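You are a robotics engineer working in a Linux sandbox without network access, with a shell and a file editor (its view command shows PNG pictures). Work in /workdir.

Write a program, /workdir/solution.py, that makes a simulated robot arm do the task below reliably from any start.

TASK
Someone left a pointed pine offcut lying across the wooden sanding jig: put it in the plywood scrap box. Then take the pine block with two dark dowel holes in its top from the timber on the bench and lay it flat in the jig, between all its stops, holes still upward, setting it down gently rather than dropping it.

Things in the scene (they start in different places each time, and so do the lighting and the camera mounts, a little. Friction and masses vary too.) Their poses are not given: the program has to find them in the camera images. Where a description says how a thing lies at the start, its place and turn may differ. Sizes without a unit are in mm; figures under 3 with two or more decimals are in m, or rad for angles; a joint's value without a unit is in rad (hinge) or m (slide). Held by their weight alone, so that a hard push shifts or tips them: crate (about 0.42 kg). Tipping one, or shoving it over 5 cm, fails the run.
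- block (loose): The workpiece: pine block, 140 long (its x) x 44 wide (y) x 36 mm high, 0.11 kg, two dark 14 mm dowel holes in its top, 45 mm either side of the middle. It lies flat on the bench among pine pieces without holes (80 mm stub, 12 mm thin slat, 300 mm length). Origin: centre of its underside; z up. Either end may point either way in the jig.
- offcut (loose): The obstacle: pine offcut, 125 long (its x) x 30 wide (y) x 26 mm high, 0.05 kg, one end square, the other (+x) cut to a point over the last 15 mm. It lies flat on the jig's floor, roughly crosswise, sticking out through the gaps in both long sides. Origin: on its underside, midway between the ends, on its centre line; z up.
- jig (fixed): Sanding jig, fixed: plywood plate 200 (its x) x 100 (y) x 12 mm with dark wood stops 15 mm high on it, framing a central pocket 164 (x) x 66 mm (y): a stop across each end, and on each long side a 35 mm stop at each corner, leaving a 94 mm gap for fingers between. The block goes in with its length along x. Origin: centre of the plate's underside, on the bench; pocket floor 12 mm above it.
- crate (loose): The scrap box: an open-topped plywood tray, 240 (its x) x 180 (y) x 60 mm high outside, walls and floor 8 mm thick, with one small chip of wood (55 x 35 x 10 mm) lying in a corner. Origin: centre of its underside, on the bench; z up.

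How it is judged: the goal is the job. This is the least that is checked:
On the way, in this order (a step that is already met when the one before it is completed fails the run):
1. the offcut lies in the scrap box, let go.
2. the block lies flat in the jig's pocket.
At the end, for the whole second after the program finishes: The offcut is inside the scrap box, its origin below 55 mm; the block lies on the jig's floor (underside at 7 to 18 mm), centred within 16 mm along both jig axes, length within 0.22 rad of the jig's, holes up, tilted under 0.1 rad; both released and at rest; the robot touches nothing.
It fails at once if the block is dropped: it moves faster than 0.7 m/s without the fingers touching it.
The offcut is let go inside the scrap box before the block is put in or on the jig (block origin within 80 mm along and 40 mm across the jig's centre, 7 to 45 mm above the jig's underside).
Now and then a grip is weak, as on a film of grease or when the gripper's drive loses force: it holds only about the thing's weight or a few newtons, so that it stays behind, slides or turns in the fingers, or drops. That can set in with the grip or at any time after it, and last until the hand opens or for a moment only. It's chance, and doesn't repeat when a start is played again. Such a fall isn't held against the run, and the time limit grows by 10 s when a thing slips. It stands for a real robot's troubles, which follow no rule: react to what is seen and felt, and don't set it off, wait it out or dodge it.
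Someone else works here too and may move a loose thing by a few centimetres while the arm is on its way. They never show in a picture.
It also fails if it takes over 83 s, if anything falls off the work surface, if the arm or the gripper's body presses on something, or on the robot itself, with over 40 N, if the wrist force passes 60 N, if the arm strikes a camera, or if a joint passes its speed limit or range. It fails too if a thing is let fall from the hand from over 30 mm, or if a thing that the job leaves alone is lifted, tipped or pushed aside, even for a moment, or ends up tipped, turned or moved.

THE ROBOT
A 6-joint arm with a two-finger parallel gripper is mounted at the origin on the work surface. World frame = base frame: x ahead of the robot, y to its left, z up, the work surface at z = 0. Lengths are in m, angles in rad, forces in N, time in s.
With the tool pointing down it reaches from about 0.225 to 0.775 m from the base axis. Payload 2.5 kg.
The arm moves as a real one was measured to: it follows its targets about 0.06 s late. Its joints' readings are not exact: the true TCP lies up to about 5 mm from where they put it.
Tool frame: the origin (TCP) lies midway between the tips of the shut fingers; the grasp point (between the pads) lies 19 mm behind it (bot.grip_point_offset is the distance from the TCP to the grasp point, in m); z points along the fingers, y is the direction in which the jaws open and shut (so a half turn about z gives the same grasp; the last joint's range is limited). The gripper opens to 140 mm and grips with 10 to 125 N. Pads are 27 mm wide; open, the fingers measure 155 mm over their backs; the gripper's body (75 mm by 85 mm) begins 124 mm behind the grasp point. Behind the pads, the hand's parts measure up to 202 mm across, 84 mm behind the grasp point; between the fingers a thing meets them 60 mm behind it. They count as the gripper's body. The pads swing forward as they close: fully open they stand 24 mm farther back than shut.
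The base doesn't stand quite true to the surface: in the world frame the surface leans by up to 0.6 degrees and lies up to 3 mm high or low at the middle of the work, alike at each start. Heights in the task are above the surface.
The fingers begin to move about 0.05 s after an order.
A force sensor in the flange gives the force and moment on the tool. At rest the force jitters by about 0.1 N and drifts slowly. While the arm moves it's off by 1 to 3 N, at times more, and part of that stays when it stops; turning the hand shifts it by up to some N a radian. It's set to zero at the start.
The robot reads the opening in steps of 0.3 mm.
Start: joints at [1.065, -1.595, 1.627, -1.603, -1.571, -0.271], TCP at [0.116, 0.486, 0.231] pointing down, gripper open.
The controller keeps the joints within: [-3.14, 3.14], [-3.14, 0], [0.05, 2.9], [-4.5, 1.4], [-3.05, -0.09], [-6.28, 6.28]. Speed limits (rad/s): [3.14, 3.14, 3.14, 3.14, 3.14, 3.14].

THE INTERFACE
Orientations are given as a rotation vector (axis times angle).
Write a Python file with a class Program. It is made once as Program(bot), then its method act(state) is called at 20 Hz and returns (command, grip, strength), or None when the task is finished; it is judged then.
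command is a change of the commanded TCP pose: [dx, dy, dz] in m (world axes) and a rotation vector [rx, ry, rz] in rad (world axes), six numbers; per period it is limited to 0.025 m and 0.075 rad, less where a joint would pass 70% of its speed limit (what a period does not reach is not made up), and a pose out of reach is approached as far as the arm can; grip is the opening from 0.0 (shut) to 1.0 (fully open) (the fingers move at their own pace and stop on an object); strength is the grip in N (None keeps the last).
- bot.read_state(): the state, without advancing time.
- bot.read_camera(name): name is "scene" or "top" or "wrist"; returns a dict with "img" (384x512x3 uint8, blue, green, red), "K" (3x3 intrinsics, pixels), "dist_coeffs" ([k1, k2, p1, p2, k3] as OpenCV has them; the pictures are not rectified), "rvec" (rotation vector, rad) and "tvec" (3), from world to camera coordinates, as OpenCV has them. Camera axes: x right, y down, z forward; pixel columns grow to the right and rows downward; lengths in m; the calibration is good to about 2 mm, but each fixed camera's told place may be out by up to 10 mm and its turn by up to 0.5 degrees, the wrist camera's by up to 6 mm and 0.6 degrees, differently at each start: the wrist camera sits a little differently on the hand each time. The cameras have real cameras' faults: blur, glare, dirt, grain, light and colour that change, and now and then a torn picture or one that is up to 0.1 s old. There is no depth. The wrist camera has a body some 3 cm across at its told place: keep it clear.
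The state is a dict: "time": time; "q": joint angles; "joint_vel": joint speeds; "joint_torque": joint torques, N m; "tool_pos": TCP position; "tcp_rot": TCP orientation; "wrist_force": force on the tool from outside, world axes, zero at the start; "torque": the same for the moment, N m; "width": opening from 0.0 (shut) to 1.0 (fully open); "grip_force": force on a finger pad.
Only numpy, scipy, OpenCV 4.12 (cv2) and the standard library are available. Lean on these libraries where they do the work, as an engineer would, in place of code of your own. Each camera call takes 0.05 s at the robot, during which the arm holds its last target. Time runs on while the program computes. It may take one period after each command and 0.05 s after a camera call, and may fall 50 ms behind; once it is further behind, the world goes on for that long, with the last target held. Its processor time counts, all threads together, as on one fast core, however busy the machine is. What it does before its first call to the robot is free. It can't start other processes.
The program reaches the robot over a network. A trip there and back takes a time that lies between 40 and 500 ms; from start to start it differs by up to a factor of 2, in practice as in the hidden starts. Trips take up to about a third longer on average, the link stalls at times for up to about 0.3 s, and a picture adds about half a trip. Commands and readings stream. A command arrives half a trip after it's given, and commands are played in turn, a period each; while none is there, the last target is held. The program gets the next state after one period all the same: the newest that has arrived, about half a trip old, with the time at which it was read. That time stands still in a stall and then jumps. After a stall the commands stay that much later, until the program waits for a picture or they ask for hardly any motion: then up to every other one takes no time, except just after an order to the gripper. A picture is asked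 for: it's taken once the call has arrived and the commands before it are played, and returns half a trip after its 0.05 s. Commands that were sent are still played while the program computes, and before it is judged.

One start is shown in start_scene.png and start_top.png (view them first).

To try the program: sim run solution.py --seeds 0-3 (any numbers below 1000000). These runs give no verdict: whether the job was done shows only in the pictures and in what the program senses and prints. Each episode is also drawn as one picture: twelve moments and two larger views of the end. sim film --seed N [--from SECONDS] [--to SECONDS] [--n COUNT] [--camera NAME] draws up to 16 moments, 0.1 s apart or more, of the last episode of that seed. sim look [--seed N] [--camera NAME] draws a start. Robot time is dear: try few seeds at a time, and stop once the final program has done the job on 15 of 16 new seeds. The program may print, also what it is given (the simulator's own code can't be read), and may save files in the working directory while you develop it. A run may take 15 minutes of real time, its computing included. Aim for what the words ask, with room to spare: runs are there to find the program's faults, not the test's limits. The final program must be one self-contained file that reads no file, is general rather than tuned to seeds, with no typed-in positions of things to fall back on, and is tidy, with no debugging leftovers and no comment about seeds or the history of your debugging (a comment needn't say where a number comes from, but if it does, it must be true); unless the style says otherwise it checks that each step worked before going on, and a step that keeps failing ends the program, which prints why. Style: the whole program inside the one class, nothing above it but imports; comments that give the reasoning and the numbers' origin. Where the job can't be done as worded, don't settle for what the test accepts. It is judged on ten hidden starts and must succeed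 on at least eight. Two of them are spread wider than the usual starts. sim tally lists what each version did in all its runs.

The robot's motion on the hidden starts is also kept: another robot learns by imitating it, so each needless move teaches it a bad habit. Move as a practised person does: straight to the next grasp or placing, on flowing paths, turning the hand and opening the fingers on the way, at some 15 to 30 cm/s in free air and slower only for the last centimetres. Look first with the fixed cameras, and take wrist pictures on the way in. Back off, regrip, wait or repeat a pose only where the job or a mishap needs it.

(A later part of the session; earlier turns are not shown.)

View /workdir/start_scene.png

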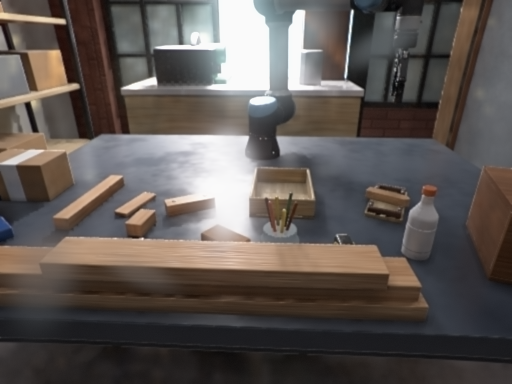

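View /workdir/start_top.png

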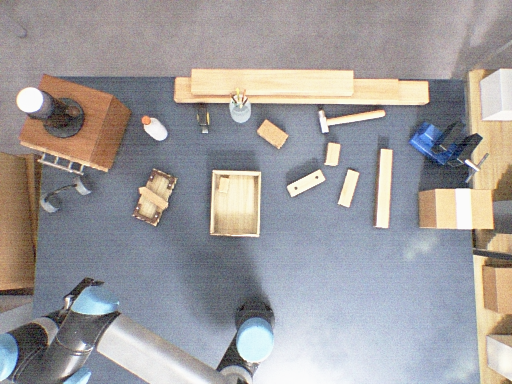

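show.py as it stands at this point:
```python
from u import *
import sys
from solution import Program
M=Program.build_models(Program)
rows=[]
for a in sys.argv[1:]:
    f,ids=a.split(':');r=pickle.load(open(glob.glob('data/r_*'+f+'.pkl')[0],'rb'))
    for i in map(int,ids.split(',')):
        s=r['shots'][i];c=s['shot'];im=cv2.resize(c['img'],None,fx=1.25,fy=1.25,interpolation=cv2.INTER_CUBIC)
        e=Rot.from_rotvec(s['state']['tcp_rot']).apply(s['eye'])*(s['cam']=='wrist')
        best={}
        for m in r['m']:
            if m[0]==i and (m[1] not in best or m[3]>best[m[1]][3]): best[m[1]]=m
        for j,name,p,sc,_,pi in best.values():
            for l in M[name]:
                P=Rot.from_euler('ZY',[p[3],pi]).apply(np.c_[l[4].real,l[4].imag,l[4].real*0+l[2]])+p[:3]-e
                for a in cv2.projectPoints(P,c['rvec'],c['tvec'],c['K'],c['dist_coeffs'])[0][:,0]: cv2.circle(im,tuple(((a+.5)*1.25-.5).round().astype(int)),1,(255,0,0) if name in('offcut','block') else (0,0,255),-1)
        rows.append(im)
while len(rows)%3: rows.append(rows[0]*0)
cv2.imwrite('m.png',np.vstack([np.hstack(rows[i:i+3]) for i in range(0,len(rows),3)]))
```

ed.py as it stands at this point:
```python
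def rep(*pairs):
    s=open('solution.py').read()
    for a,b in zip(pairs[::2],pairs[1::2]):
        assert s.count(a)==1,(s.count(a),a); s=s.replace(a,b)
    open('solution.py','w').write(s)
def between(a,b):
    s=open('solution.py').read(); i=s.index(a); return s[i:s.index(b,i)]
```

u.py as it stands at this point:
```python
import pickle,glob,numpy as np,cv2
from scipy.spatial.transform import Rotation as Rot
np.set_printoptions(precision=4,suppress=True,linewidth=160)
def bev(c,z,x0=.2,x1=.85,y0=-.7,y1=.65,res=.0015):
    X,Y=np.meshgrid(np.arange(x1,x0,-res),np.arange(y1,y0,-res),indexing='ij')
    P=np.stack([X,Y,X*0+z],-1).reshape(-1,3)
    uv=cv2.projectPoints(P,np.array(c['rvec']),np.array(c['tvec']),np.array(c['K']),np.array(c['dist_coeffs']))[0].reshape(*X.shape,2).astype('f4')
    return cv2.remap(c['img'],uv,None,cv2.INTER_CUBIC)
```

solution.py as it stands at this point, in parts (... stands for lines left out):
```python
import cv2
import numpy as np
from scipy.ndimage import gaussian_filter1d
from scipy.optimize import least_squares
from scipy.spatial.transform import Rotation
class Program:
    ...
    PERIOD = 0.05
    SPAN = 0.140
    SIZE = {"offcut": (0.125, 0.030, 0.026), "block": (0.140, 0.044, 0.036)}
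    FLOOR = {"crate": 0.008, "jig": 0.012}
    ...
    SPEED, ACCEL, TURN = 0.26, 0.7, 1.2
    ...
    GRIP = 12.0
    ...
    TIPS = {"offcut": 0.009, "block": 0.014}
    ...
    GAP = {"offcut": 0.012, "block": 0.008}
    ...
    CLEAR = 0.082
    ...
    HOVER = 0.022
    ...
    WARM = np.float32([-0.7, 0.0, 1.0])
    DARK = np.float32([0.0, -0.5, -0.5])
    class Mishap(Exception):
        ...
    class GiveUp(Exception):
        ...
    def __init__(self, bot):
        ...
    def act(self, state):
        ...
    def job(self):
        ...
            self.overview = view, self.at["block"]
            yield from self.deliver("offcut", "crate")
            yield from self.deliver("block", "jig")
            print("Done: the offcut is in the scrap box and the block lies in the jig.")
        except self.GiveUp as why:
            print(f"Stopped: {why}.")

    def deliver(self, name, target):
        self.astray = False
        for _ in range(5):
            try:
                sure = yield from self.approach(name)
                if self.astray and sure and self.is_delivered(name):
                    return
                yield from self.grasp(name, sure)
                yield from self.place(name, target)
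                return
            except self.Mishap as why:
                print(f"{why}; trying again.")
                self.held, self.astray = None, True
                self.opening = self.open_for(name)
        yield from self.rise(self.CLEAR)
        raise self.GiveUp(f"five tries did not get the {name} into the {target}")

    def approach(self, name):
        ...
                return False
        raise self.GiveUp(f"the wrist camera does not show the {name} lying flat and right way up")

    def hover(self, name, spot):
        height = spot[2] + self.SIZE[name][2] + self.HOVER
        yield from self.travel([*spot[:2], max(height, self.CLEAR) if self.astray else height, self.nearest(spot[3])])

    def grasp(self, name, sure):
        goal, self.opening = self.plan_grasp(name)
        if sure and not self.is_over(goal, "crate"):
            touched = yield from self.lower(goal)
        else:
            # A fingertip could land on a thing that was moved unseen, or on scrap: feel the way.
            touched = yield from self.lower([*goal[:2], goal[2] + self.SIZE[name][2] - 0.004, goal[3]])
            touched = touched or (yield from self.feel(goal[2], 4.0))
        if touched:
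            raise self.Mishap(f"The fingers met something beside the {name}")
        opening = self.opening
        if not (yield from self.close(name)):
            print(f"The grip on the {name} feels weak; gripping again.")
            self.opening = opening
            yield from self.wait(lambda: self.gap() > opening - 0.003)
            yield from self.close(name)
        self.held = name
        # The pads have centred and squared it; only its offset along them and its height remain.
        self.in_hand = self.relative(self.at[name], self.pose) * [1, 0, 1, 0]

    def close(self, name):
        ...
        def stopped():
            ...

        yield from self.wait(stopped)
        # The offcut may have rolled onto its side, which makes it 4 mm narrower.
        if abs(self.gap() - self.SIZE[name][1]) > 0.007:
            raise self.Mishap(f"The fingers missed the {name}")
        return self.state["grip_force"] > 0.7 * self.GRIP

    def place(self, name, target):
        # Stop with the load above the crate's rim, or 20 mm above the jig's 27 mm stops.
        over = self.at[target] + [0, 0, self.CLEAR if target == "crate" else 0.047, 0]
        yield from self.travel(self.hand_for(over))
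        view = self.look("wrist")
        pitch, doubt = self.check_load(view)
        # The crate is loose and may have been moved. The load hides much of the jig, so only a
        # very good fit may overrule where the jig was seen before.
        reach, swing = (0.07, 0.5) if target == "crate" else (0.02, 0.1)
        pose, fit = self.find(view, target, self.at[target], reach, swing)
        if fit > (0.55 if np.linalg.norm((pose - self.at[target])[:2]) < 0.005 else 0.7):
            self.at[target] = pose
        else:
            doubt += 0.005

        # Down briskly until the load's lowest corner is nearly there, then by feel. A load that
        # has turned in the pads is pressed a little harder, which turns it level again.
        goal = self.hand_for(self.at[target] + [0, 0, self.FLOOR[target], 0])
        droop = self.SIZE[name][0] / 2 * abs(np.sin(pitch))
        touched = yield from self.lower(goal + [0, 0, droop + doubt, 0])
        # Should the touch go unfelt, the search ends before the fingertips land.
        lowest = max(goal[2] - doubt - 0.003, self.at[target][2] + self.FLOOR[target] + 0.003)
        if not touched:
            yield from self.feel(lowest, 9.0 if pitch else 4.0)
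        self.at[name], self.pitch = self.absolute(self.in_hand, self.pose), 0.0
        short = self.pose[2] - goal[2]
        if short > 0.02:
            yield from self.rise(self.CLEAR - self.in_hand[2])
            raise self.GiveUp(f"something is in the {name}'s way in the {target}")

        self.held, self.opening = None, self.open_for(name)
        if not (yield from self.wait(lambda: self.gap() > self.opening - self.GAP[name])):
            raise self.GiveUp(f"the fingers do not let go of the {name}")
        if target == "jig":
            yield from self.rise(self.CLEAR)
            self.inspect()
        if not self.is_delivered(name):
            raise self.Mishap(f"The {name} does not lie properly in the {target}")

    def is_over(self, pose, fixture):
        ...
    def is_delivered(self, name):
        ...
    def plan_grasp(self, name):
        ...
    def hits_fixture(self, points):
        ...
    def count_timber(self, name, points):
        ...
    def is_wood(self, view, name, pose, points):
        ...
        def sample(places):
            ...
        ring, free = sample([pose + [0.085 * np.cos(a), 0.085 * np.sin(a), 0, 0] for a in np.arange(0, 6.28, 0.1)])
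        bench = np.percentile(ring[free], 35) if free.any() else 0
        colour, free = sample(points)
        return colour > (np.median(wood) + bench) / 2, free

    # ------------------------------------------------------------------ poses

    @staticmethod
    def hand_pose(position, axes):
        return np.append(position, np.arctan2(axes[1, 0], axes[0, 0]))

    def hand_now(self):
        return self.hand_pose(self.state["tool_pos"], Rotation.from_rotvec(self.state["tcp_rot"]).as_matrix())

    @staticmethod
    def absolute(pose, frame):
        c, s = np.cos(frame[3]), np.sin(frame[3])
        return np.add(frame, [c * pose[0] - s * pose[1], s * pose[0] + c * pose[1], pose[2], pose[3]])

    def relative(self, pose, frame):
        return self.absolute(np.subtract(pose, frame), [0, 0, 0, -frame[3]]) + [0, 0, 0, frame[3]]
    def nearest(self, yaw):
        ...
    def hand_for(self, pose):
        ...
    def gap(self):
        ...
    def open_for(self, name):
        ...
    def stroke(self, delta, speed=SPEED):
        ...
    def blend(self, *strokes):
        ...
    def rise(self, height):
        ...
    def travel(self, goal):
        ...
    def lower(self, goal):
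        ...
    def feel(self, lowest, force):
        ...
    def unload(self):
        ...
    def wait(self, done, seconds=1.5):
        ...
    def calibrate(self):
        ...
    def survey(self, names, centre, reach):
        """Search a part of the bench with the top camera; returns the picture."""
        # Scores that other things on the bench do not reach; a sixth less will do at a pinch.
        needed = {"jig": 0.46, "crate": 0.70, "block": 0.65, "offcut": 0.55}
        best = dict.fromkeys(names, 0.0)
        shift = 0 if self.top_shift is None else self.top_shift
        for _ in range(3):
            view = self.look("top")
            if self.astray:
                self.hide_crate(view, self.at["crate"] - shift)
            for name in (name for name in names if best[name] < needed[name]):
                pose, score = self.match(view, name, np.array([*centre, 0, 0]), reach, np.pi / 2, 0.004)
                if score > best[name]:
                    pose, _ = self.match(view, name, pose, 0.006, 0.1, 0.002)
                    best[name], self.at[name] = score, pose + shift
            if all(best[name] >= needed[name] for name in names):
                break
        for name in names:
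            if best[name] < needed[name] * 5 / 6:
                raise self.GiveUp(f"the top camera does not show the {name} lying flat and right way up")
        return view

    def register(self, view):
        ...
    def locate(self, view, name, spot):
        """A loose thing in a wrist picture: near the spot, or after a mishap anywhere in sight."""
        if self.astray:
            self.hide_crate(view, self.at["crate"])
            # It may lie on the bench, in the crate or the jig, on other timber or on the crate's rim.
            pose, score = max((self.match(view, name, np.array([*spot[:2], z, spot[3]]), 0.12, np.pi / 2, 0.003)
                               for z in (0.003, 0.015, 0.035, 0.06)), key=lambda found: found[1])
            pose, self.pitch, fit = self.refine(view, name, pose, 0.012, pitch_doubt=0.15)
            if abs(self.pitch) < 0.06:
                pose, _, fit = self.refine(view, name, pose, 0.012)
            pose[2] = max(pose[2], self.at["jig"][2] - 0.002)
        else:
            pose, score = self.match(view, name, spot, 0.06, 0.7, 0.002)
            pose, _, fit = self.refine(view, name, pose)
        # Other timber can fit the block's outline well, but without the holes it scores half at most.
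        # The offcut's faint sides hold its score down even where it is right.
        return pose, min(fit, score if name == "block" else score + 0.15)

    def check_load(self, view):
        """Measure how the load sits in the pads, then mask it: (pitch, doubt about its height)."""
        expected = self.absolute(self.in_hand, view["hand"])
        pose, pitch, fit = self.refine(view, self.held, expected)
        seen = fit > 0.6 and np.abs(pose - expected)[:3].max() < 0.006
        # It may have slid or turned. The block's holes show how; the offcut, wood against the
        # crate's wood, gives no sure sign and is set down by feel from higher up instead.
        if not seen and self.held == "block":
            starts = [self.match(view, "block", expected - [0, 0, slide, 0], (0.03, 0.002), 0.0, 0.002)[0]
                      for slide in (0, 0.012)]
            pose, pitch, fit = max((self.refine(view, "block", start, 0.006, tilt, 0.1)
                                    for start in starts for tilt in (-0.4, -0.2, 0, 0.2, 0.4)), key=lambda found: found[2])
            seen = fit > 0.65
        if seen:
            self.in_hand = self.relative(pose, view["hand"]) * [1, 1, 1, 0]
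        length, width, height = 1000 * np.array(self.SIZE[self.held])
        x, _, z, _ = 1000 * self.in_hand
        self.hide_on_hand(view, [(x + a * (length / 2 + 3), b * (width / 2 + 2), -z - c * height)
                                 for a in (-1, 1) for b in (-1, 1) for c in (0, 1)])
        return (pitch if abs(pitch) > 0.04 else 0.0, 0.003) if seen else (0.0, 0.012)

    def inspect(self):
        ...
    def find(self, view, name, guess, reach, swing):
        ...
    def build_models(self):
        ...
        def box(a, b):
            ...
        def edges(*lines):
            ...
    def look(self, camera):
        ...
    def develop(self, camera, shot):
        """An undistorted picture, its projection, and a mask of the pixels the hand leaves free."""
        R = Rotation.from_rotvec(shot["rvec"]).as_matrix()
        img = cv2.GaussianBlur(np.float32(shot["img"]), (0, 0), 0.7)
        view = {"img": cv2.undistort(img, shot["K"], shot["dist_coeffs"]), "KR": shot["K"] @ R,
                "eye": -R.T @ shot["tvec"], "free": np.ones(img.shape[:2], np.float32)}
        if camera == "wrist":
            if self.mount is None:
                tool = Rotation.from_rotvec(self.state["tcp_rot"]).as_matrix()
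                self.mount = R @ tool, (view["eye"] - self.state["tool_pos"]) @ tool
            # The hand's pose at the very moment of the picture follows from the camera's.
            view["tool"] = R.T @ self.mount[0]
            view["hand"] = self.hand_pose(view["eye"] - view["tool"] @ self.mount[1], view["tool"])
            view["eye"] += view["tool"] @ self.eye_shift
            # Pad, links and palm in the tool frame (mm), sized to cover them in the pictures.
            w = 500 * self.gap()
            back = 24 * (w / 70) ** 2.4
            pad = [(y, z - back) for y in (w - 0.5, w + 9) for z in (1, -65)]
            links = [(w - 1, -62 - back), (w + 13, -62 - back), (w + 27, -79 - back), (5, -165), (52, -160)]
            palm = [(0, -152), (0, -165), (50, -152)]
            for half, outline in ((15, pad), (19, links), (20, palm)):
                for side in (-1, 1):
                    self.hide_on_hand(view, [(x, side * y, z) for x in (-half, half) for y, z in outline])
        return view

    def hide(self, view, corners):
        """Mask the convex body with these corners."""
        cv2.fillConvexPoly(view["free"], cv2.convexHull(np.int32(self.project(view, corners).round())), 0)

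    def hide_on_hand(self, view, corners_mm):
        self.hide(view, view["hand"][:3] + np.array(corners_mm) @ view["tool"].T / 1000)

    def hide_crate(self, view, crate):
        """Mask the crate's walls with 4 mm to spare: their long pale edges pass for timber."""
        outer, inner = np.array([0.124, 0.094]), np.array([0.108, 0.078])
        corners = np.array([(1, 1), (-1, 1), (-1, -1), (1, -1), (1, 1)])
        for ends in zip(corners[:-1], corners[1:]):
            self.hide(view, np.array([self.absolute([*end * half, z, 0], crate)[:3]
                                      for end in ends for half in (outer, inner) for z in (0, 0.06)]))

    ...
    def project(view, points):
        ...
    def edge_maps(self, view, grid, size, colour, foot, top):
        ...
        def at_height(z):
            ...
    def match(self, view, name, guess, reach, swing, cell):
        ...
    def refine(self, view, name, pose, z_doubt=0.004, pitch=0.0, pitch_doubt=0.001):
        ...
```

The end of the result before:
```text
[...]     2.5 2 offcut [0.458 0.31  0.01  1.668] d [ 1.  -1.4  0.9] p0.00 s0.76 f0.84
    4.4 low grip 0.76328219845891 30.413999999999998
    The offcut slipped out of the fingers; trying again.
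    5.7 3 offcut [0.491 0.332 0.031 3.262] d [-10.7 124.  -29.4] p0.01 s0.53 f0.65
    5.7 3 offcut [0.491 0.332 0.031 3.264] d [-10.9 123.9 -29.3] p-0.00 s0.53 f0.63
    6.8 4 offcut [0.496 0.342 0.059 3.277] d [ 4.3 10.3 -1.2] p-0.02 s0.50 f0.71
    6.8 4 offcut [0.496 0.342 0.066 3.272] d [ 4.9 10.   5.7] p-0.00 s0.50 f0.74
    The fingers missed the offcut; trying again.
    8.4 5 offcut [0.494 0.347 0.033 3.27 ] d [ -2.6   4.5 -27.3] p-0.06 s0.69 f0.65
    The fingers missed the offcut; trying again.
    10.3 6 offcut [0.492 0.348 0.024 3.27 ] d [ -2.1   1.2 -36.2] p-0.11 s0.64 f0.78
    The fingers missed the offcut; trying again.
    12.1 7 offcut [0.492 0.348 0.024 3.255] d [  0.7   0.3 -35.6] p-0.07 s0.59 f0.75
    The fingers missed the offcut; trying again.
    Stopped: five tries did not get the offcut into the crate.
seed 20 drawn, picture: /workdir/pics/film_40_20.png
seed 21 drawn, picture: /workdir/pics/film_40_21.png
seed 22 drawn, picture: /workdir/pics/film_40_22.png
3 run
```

```bash
cd /workdir; python3 show.py 02707587:7,8,9 30831684:3,4,5
```

View /workdir/m.png

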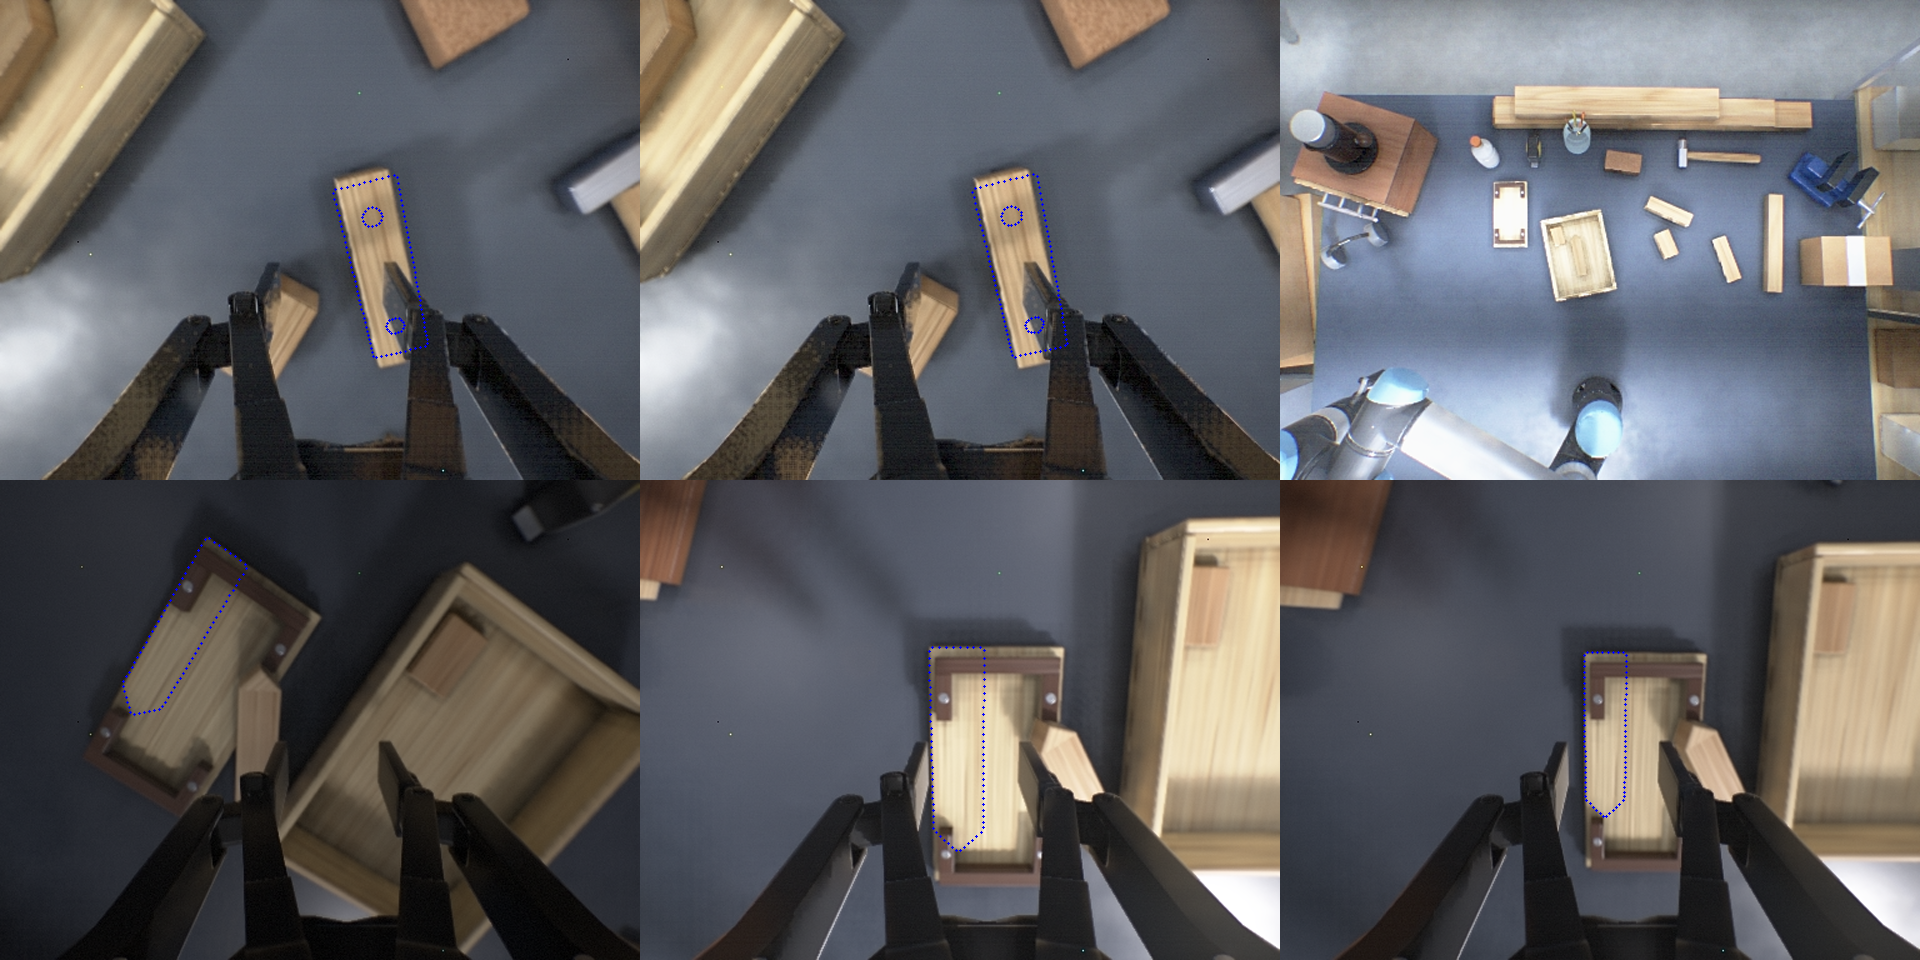

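```bash
cd /workdir; python3 - <<'E'
from ed import *
rep(between('    def hide_crate','    @staticmethod\n    def project'),'''    def hide_fixtures(self, view, name, shift=0):
        """Mask straight edges that could pass for a dropped thing's, with 4 mm to spare.

        These are the crate's walls and, for the offcut, which has no holes to tell it by, the
        jig's border from the pocket outward.
        """
        frames = [("crate", (0.124, 0.094), (0.108, 0.078), (0, 0.060))]
        if name == "offcut":
            frames.append(("jig", (0.104, 0.054), (0.078, 0.046), (0, 0.012)))
        corners = np.array([(1, 1), (-1, 1), (-1, -1), (1, -1), (1, 1)])
        for fixture, outer, inner, heights in frames:
            for ends in zip(corners[:-1], corners[1:]):
                self.hide(view, np.array([self.absolute([*end * half, z, 0], self.at[fixture] - shift)[:3]
                                          for end in ends for half in (outer, inner) for z in heights]))

''','self.hide_crate(view, self.at["crate"] - shift)','self.hide_fixtures(view, names[0], shift)',
'self.hide_crate(view, self.at["crate"])','self.hide_fixtures(view, name)',
'''            pose, pitch, fit = max((self.refine(view, "block", start, 0.006, tilt, 0.1)
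                                    for start in starts for tilt in (-0.4, -0.2, 0, 0.2, 0.4)), key=lambda found: found[2])
''','''            fits = [self.refine(view, "block", start, 0.006, tilt, 0.1)
                    for start in starts for tilt in (-0.4, -0.2, 0, 0.2, 0.4)]
            pose, pitch, fit = max(fits, key=lambda found: found[2])
''',
'''            self.in_hand = self.relative(pose, view["hand"]) * [1, 1, 1, 0]
''','''            # A load can slide down the pads but not up them.
            pose[2] = min(pose[2], expected[2])
            self.in_hand = self.relative(pose, view["hand"]) * [1, 1, 1, 0]
''',
'''        """Mask straight edges that could pass for a dropped thing's, with 4 mm to spare.

        These are the crate's walls and, for the offcut, which has no holes to tell it by, the
        jig's border from the pocket outward.
''','''        """Mask straight edges that could pass for a dropped thing's, with 4 mm to spare.

        These are the crate's walls and, for the offcut, which has no holes to tell it by, the
        jig's edges and end stops.
''',
'''    def deliver(self, name, target):
''','''    def deliver(self, name, target):
        """Pick and place; after a mishap, find the thing afresh. Five tries fit in the time allowed."""
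''',
'''            # Pad, links and palm in the tool frame (mm), sized to cover them in the pictures.
''','''            # Pad, links and palm in the tool frame (mm), sized to cover them in the pictures. `w` is
            # half the gap; the pads swing back along an arc, 24 mm when fully open.
''',
'''    def place(self, name, target):
''','''    def place(self, name, target):
        """Carry the load over its target, set it down on the floor there, let go and check."""
''',
'''    def grasp(self, name, sure):
''','''    def grasp(self, name, sure):
        """Go down around the thing and grip it; `sure` says that the wrist camera has seen it."""
''',
'Five tries fit in the time allowed.','',)
rep('find the thing afresh. """','find the thing afresh and start over."""')
E
cat > t8.py <<'E'
from u import *
from solution import Program
for f,ids,name in(('30831684',(3,4,5),'offcut'),('48336421',(3,),'offcut'),('13118404',(3,10,12),'offcut'),('33566137',(3,),'offcut'),('02707587',(3,4),'offcut'),('05501607',(3,),'offcut')):
    p=Program(None);r=pickle.load(open(glob.glob('data/r_*'+f+'.pkl')[0],'rb'));p.astray=True
    for i,s in enumerate(r['shots']):
        p.state=s['state'];p.eye_shift=s['eye'];v=p.develop(s['cam'],s['shot'])
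        if i in ids: p.at=s['at'];print(f,i,name,p.locate(v,name,s['pose']),s['at'][name])
E
OMP_NUM_THREADS=1 python3 t8.py;  awk 'length>120' solution.py
```

```text
30831684 3 offcut (array([0.4395, 0.2884, 0.0059, 2.4602]), 0.441106719367589) [0.5021 0.2083 0.     0.7245]
30831684 4 offcut (array([0.4524, 0.2966, 0.0125, 2.305 ]), 0.3222929936305733) [0.5021 0.2083 0.     0.7245]
30831684 5 offcut (array([0.4537, 0.2961, 0.0186, 2.4213]), 0.5642857142857146) [0.4962 0.3422 0.0657 3.272 ]
48336421 3 offcut (array([0.4462, 0.1965, 0.0057, 1.2303]), 0.6804763913154602) [0.4504 0.1936 0.     1.1043]
13118404 3 offcut (array([ 0.5432,  0.1897, -0.0003,  2.57  ]), 0.5734862625598908) [0.5525 0.0542 0.     0.1179]
13118404 10 offcut (array([0.5518, 0.0142, 0.0068, 3.1574]), 0.6831578947368423) [0.5522 0.0139 0.0083 3.163 ]
13118404 12 offcut (array([0.553 , 0.0127, 0.0041, 3.1595]), 0.763528847694397) [0.5522 0.0139 0.0083 3.163 ]
33566137 3 offcut (array([0.446 , 0.1707, 0.0065, 0.6286]), 0.7336702585220337) [0.445  0.2276 0.     0.3749]
02707587 3 offcut (array([ 0.4716,  0.1907, -0.0012, -0.23  ]), 0.9081669092178345) [0.4874 0.1241 0.     0.5059]
02707587 4 offcut (array([ 0.4728,  0.1913,  0.0002, -0.2318]), 1.0000000000000004) [0.4874 0.1241 0.     0.5059]
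05501607 3 offcut (array([0.5495, 0.0923, 0.0016, 2.1887]), 0.9000000000000001) [0.5272 0.102  0.     2.2552]
```

```bash
cd /workdir; sim run solution.py --seeds 100-107 | grep -v -e printed: | sed 's/(forces.*limit)//'
cat > ends.py <<'E'
import cv2,numpy as np,glob,sys,os
I=[]
for s in range(int(sys.argv[1]),int(sys.argv[2])+1):
    im=cv2.imread(max(glob.glob(f'pics/film_*_{s}.png'),key=os.path.getmtime))
    t=np.hstack([im[740:1080,190:430],cv2.resize(im[750:990,720:1120],None,fx=340/240,fy=340/240)]);cv2.putText(t,str(s),(5,20),0,.7,(0,255,255),2);I.append(t)
cv2.imwrite('m.png',np.vstack([np.hstack(I[i:i+2]) for i in range(0,len(I),2)]))
E
python3 ends.py 100 107
```

View /workdir/m.png

```text
seed 100: ran (16.97 s, 0.36 s of it while the program computed)
  peaks : {'wrist_N': 17.18, 'joint_speed': 0.54}
    Done: the offcut is in the scrap box and the block lies in the jig.
seed 101: ran (16.11 s, 0.38 s of it while the program computed)
  peaks : {'wrist_N': 15.8, 'joint_speed': 0.51}
    Done: the offcut is in the scrap box and the block lies in the jig.
seed 102: ran (17.54 s, 0.28 s of it while the program computed)
  peaks : {'wrist_N': 24.8, 'joint_speed': 0.55}; upsets: ['block was moved 26 mm at 10.0 s']
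    Done: the offcut is in the scrap box and the block lies in the jig.
seed 103: ran (17.51 s, 0.46 s of it while the program computed)
  peaks : {'wrist_N': 14.46, 'joint_speed': 0.48}; upsets: ['block was moved 18 mm at 8.7 s']
    Done: the offcut is in the scrap box and the block lies in the jig.
seed 104: ran (17.97 s, 0.43 s of it while the program computed)
  peaks : {'wrist_N': 13.31, 'joint_speed': 0.52}
    Done: the offcut is in the scrap box and the block lies in the jig.
seed 105: ran (17.94 s, 0.4 s of it while the program computed)
  peaks : {'wrist_N': 14.42, 'joint_speed': 0.51}; upsets: ['block was moved 29 mm at 10.2 s']
    Done: the offcut is in the scrap box and the block lies in the jig.
seed 106: ran (16.55 s, 0.19 s of it while the program computed)
  peaks : {'wrist_N': 18.83, 'joint_speed': 0.49}
    Done: the offcut is in the scrap box and the block lies in the jig.
seed 107: ran (18.39 s, 0.15 s of it while the program computed)
  peaks : {'wrist_N': 22.09, 'joint_speed': 0.49}
    Done: the offcut is in the scrap box and the block lies in the jig.
seed 100 drawn, picture: /workdir/pics/film_48_100.png
seed 101 drawn, picture: /workdir/pics/film_48_101.png
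seed 102 drawn, picture: /workdir/pics/film_48_102.png
seed 103 drawn, picture: /workdir/pics/film_48_103.png
seed 104 drawn, picture: /workdir/pics/film_48_104.png
seed 105 drawn, picture: /workdir/pics/film_48_105.png
seed 106 drawn, picture: /workdir/pics/film_48_106.png
seed 107 drawn, picture: /workdir/pics/film_48_107.png
8 run
```

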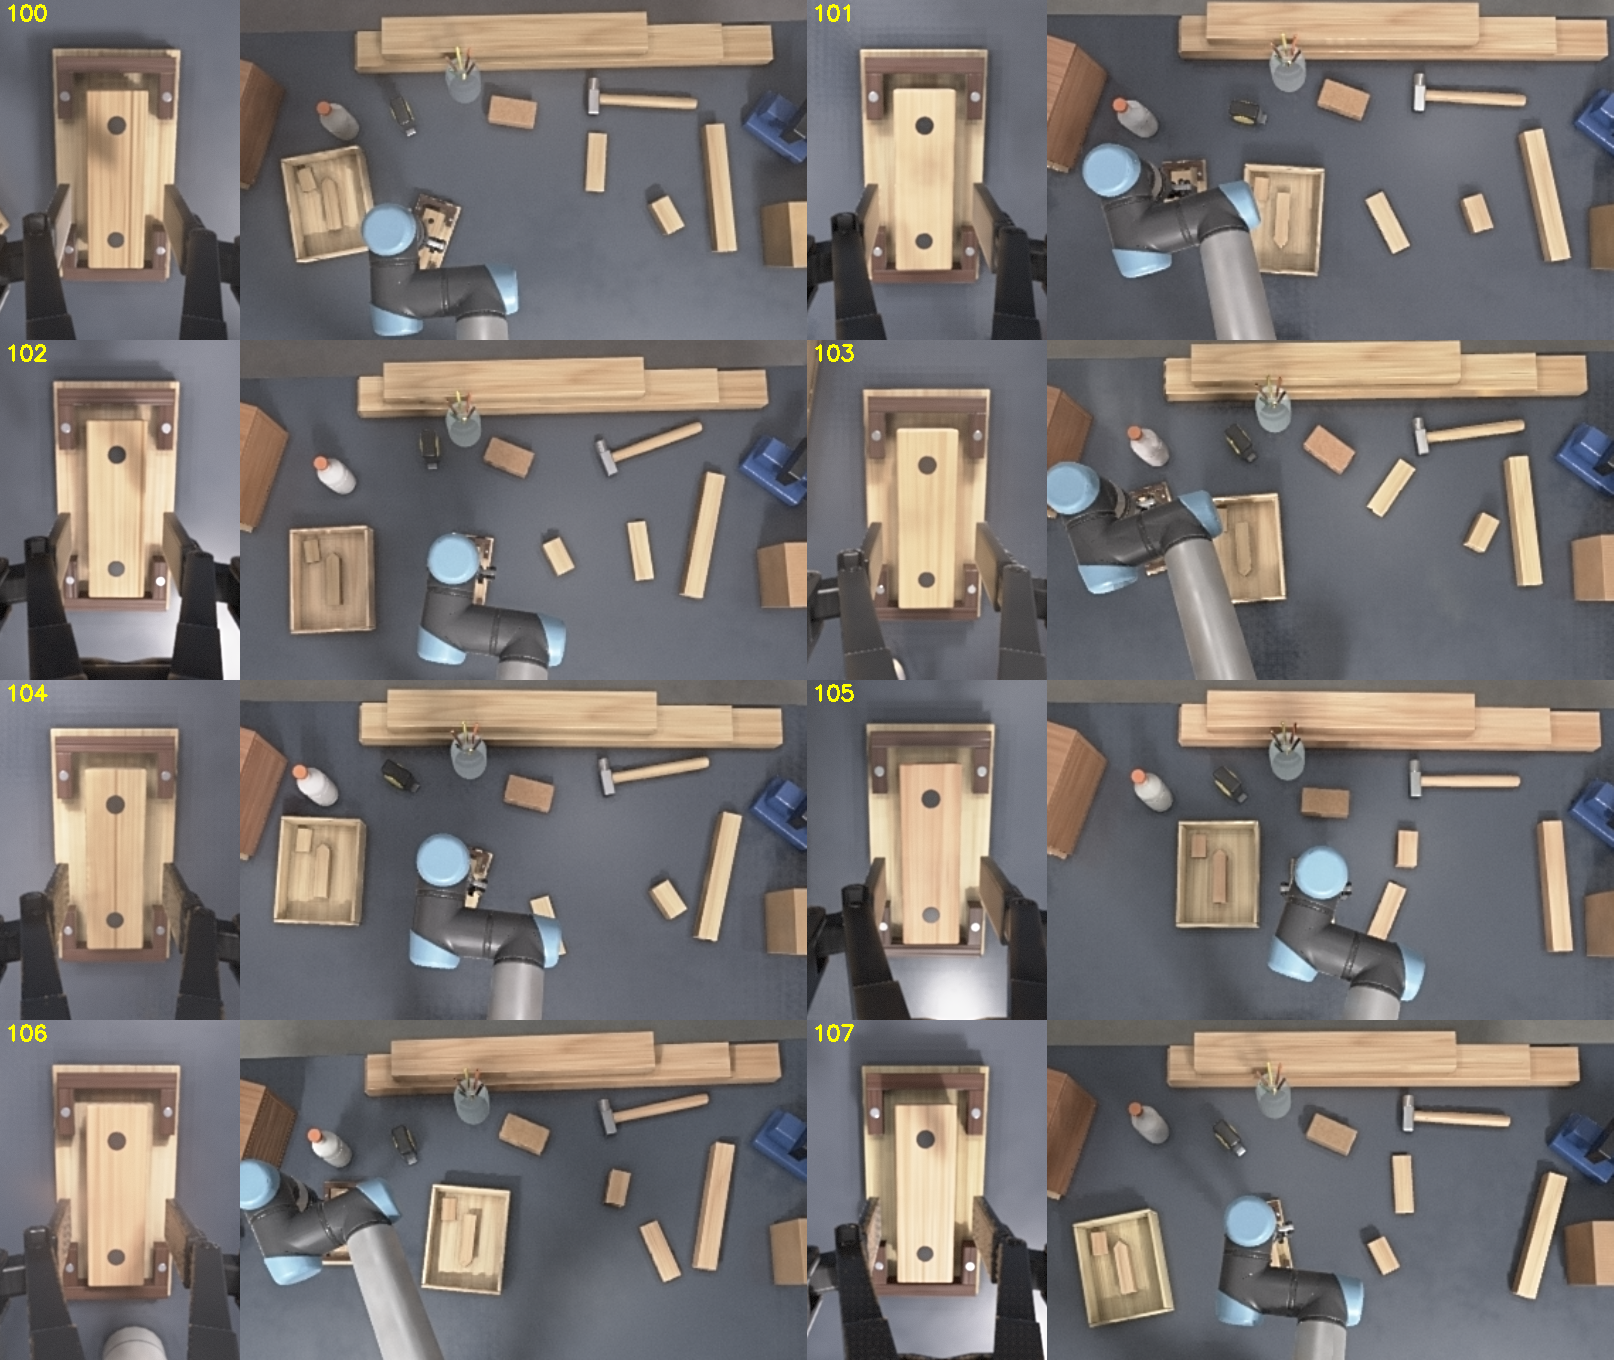

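```bash
cd /workdir; sim run solution.py --seeds 108-115 | grep -v -e printed: -e drawn | sed 's/(forces.*limit)//'; python3 ends.py 108 115; sim tally
```

View /workdir/m.png

```text
seed 108: ran (16.52 s, 0.22 s of it while the program computed)
  peaks : {'wrist_N': 24.98, 'joint_speed': 0.49}; upsets: ['block was moved 27 mm at 8.8 s']
    Done: the offcut is in the scrap box and the block lies in the jig.
seed 109: ran (17.14 s, 0.22 s of it while the program computed)
  peaks : {'wrist_N': 18.55, 'joint_speed': 0.26}
    Done: the offcut is in the scrap box and the block lies in the jig.
seed 110: ran (16.34 s, 0.28 s of it while the program computed)
  peaks : {'wrist_N': 17.27, 'joint_speed': 0.49}
    Done: the offcut is in the scrap box and the block lies in the jig.
seed 111: ran (16.5 s, 0.25 s of it while the program computed)
  peaks : {'wrist_N': 17.86, 'joint_speed': 0.51}
    Done: the offcut is in the scrap box and the block lies in the jig.
seed 112: ran (18.6 s, 0.25 s of it while the program computed)
  peaks : {'wrist_N': 16.97, 'joint_speed': 0.53}
    Done: the offcut is in the scrap box and the block lies in the jig.
seed 113: ran (17.88 s, 0.23 s of it while the program computed)
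  peaks : {'wrist_N': 19.16, 'joint_speed': 0.38}
    Done: the offcut is in the scrap box and the block lies in the jig.
seed 114: ran (15.61 s, 0.22 s of it while the program computed)
  peaks : {'wrist_N': 15.0, 'joint_speed': 0.5}
    Done: the offcut is in the scrap box and the block lies in the jig.
seed 115: ran (16.79 s, 0.29 s of it while the program computed)
  peaks : {'wrist_N': 19.98, 'joint_speed': 0.47}
    The offcut slipped out of the fingers; trying again.
    Done: the offcut is in the scrap box and the block lies in the jig.
8 run
version 1, probe.py: 12 runs, on seeds 0-11; peak wrist force 0 N, highest fall 0 mm, largest shift of a thing to be left alone 0 mm
version 2, probe2.py: 1 runs, on seeds 3; peak wrist force 63 N, highest fall 0 mm, largest shift of a thing to be left alone 0 mm
version 3, dbg.py: 2 runs, on seeds 0-1; peak wrist force 69 N, highest fall 0 mm, largest shift of a thing to be left alone 16 mm
version 4, dbg.py: 4 runs, on seeds 0-3; peak wrist force 43 N, highest fall 0 mm, largest shift of a thing to be left alone 0 mm
version 5, dbg.py: 6 runs, on seeds 2-7; peak wrist force 20 N, highest fall 0 mm, largest shift of a thing to be left alone 0 mm
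version 6, dbg.py: 8 runs, on seeds 8-15; peak wrist force 25 N, highest fall 0 mm, largest shift of a thing to be left alone 0 mm
version 7, inj_stay.py: 1 runs, on seeds 16; peak wrist force 22 N, highest fall 0 mm, largest shift of a thing to be left alone 0 mm
version 8, inj_drop.py: 2 runs, on seeds 17-18; peak wrist force 21 N, highest fall 64 mm, largest shift of a thing to be left alone 1 mm
version 9, inj_blind.py: 1 runs, on seeds 19; peak wrist force 17 N, highest fall 0 mm, largest shift of a thing to be left alone 0 mm
version 10, inj_drop.py: 3 runs, on seeds 20-22; peak wrist force 29 N, highest fall 65 mm, largest shift of a thing to be left alone 18 mm
version 11, solution.py as it stands: 16 runs, on seeds 100-115; peak wrist force 25 N, highest fall 0 mm, largest shift of a thing to be left alone 0 mm
```

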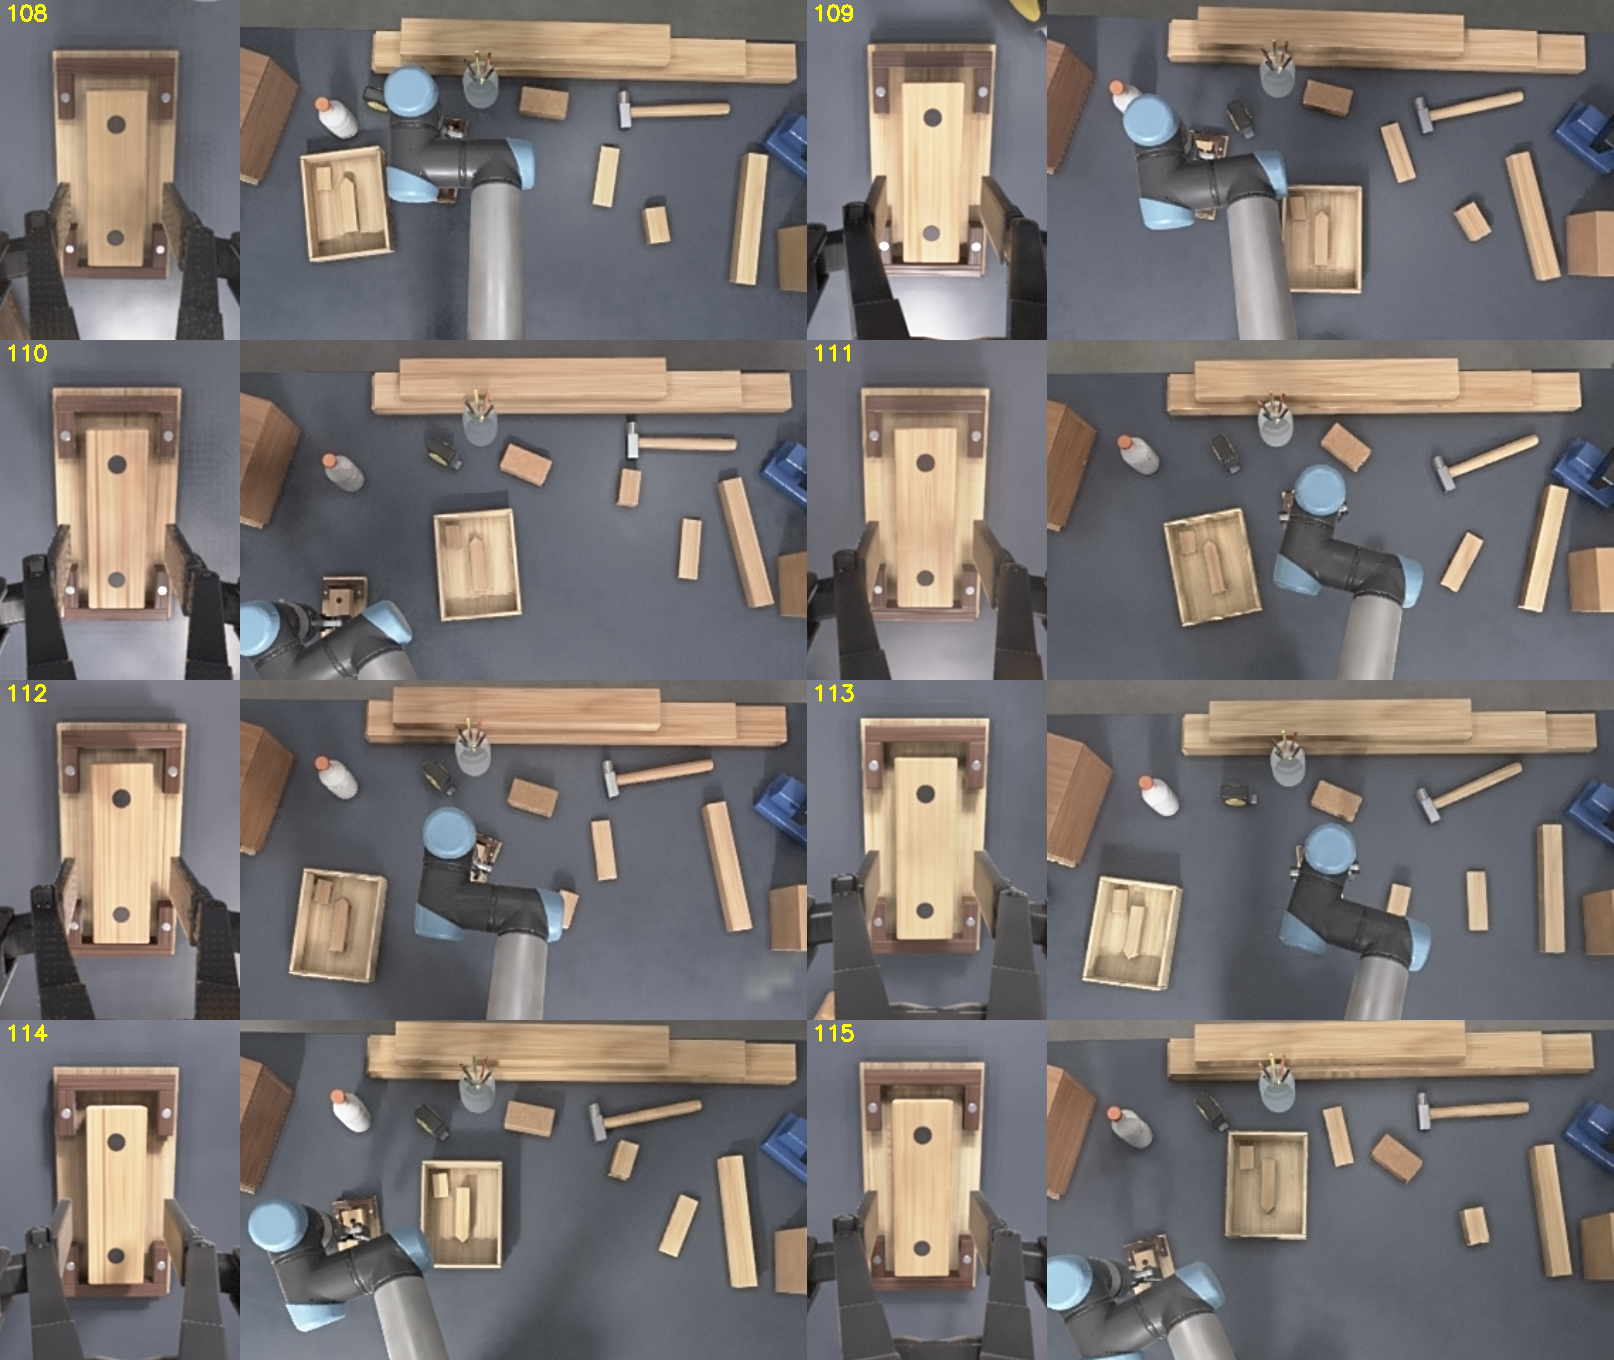

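```bash
cd /workdir; sim film --seed 115 --from 2.5 --to 10 --n 16 --camera wrist | tee /tmp/o; cp $(grep -o '/workdir/pics/[^ ]*png' /tmp/o | tail -1) m.png; sed -n 288,500p solution.py | grep -n '#\|"""'
```

View /workdir/m.png

```text
picture: /workdir/pics/part_0_115.png
4:        # Where the block itself lay, seen at a slant, is no obstacle.
9:        """For each point: is its colour nearer the thing's than the bench's, and is it in sight?"""
21:    # ------------------------------------------------------------------ poses
39:        """Of the hand's yaws half a turn apart, the closest that keeps the last joint in range."""
44:        """The hand's pose that puts the load at `pose`, either way round."""
53:    # ------------------------------------------------------------------ moving
56:        """The steps of one straight move that speeds up and slows down smoothly."""
66:        """Play (first period, steps) strokes on top of each other, which rounds the corners."""
82:        """One arc: up clear of everything, across while turning, and down to the goal."""
89:        # The way across starts so gently that it can begin halfway up. It ends before the way
90:        # down does, so that a picture taken on arrival is true even if it is 0.1 s old.
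96:        """Line up with the goal while starting down to it; True if something stopped the hand."""
103:            # Motion alone shifts the force reading by up to 3 N or so.
110:        """After `lower`, creep on until the wrist feels `force`; False if `lowest` comes first.
114:        """
120:            # A slippery load pushes back with only 2 N or so, but wedges the pads as it rides up.
131:        """Take back the motion that was commanded beyond the point of contact."""
141:    # ------------------------------------------------------------------ finding things
144:        """Find where the wrist camera really sits, from where the open pads appear in its picture.
147:        """
148:        # A pad's outline as the camera sees it, tool frame, mm: 27 wide, 7.5 thick, 24 back.
171:        """Search a part of the bench with the top camera; returns the picture."""
172:        # Scores that other things on the bench do not reach; a sixth less will do at a pinch.
193:        """The jig is fixed, so the two cameras' disagreement about it corrects all other places."""
200:        """A loose thing in a wrist picture: near the spot, or after a mishap anywhere in sight."""
203:            # It may lie on the bench, in the crate or the jig, on other timber or on the crate's rim.
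213:        # Other timber can fit the block's outline well, but without the holes it scores half at most.
```

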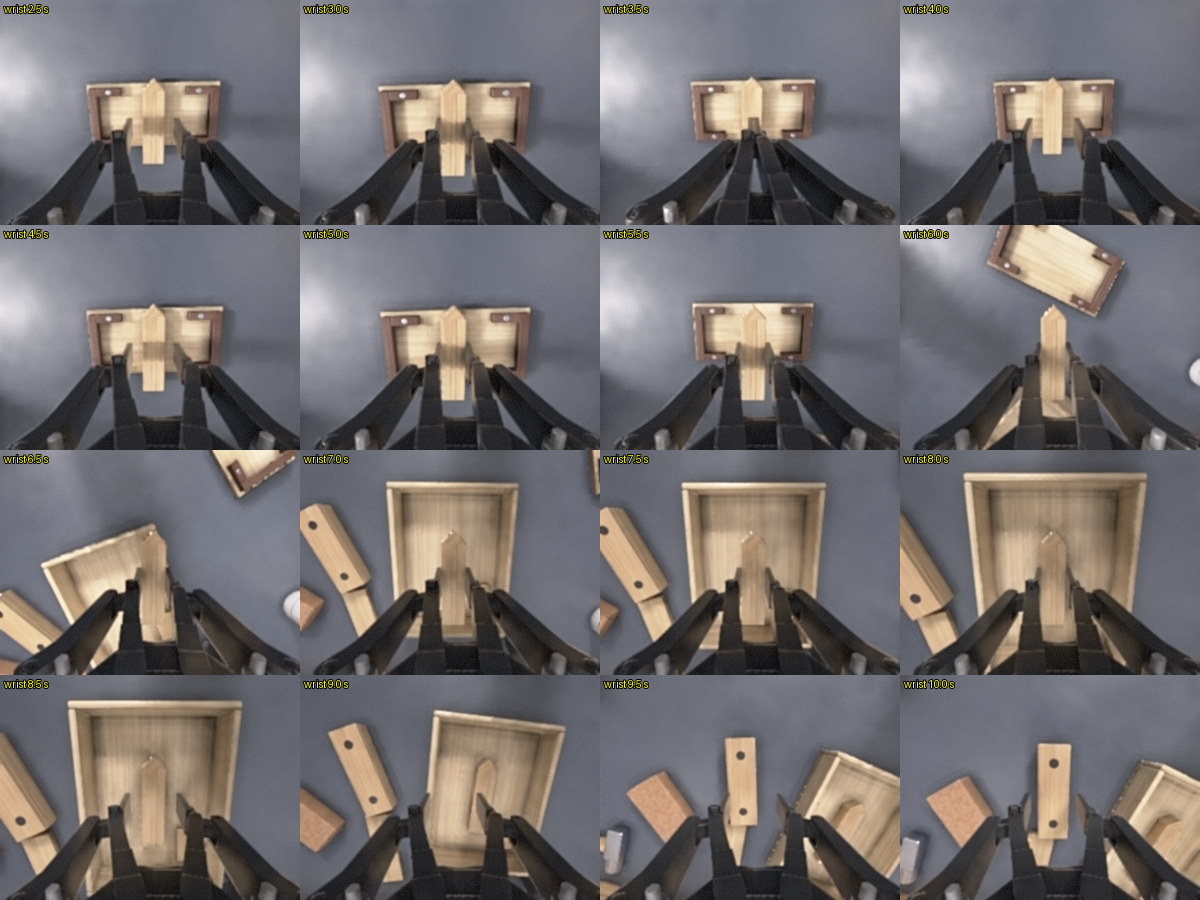

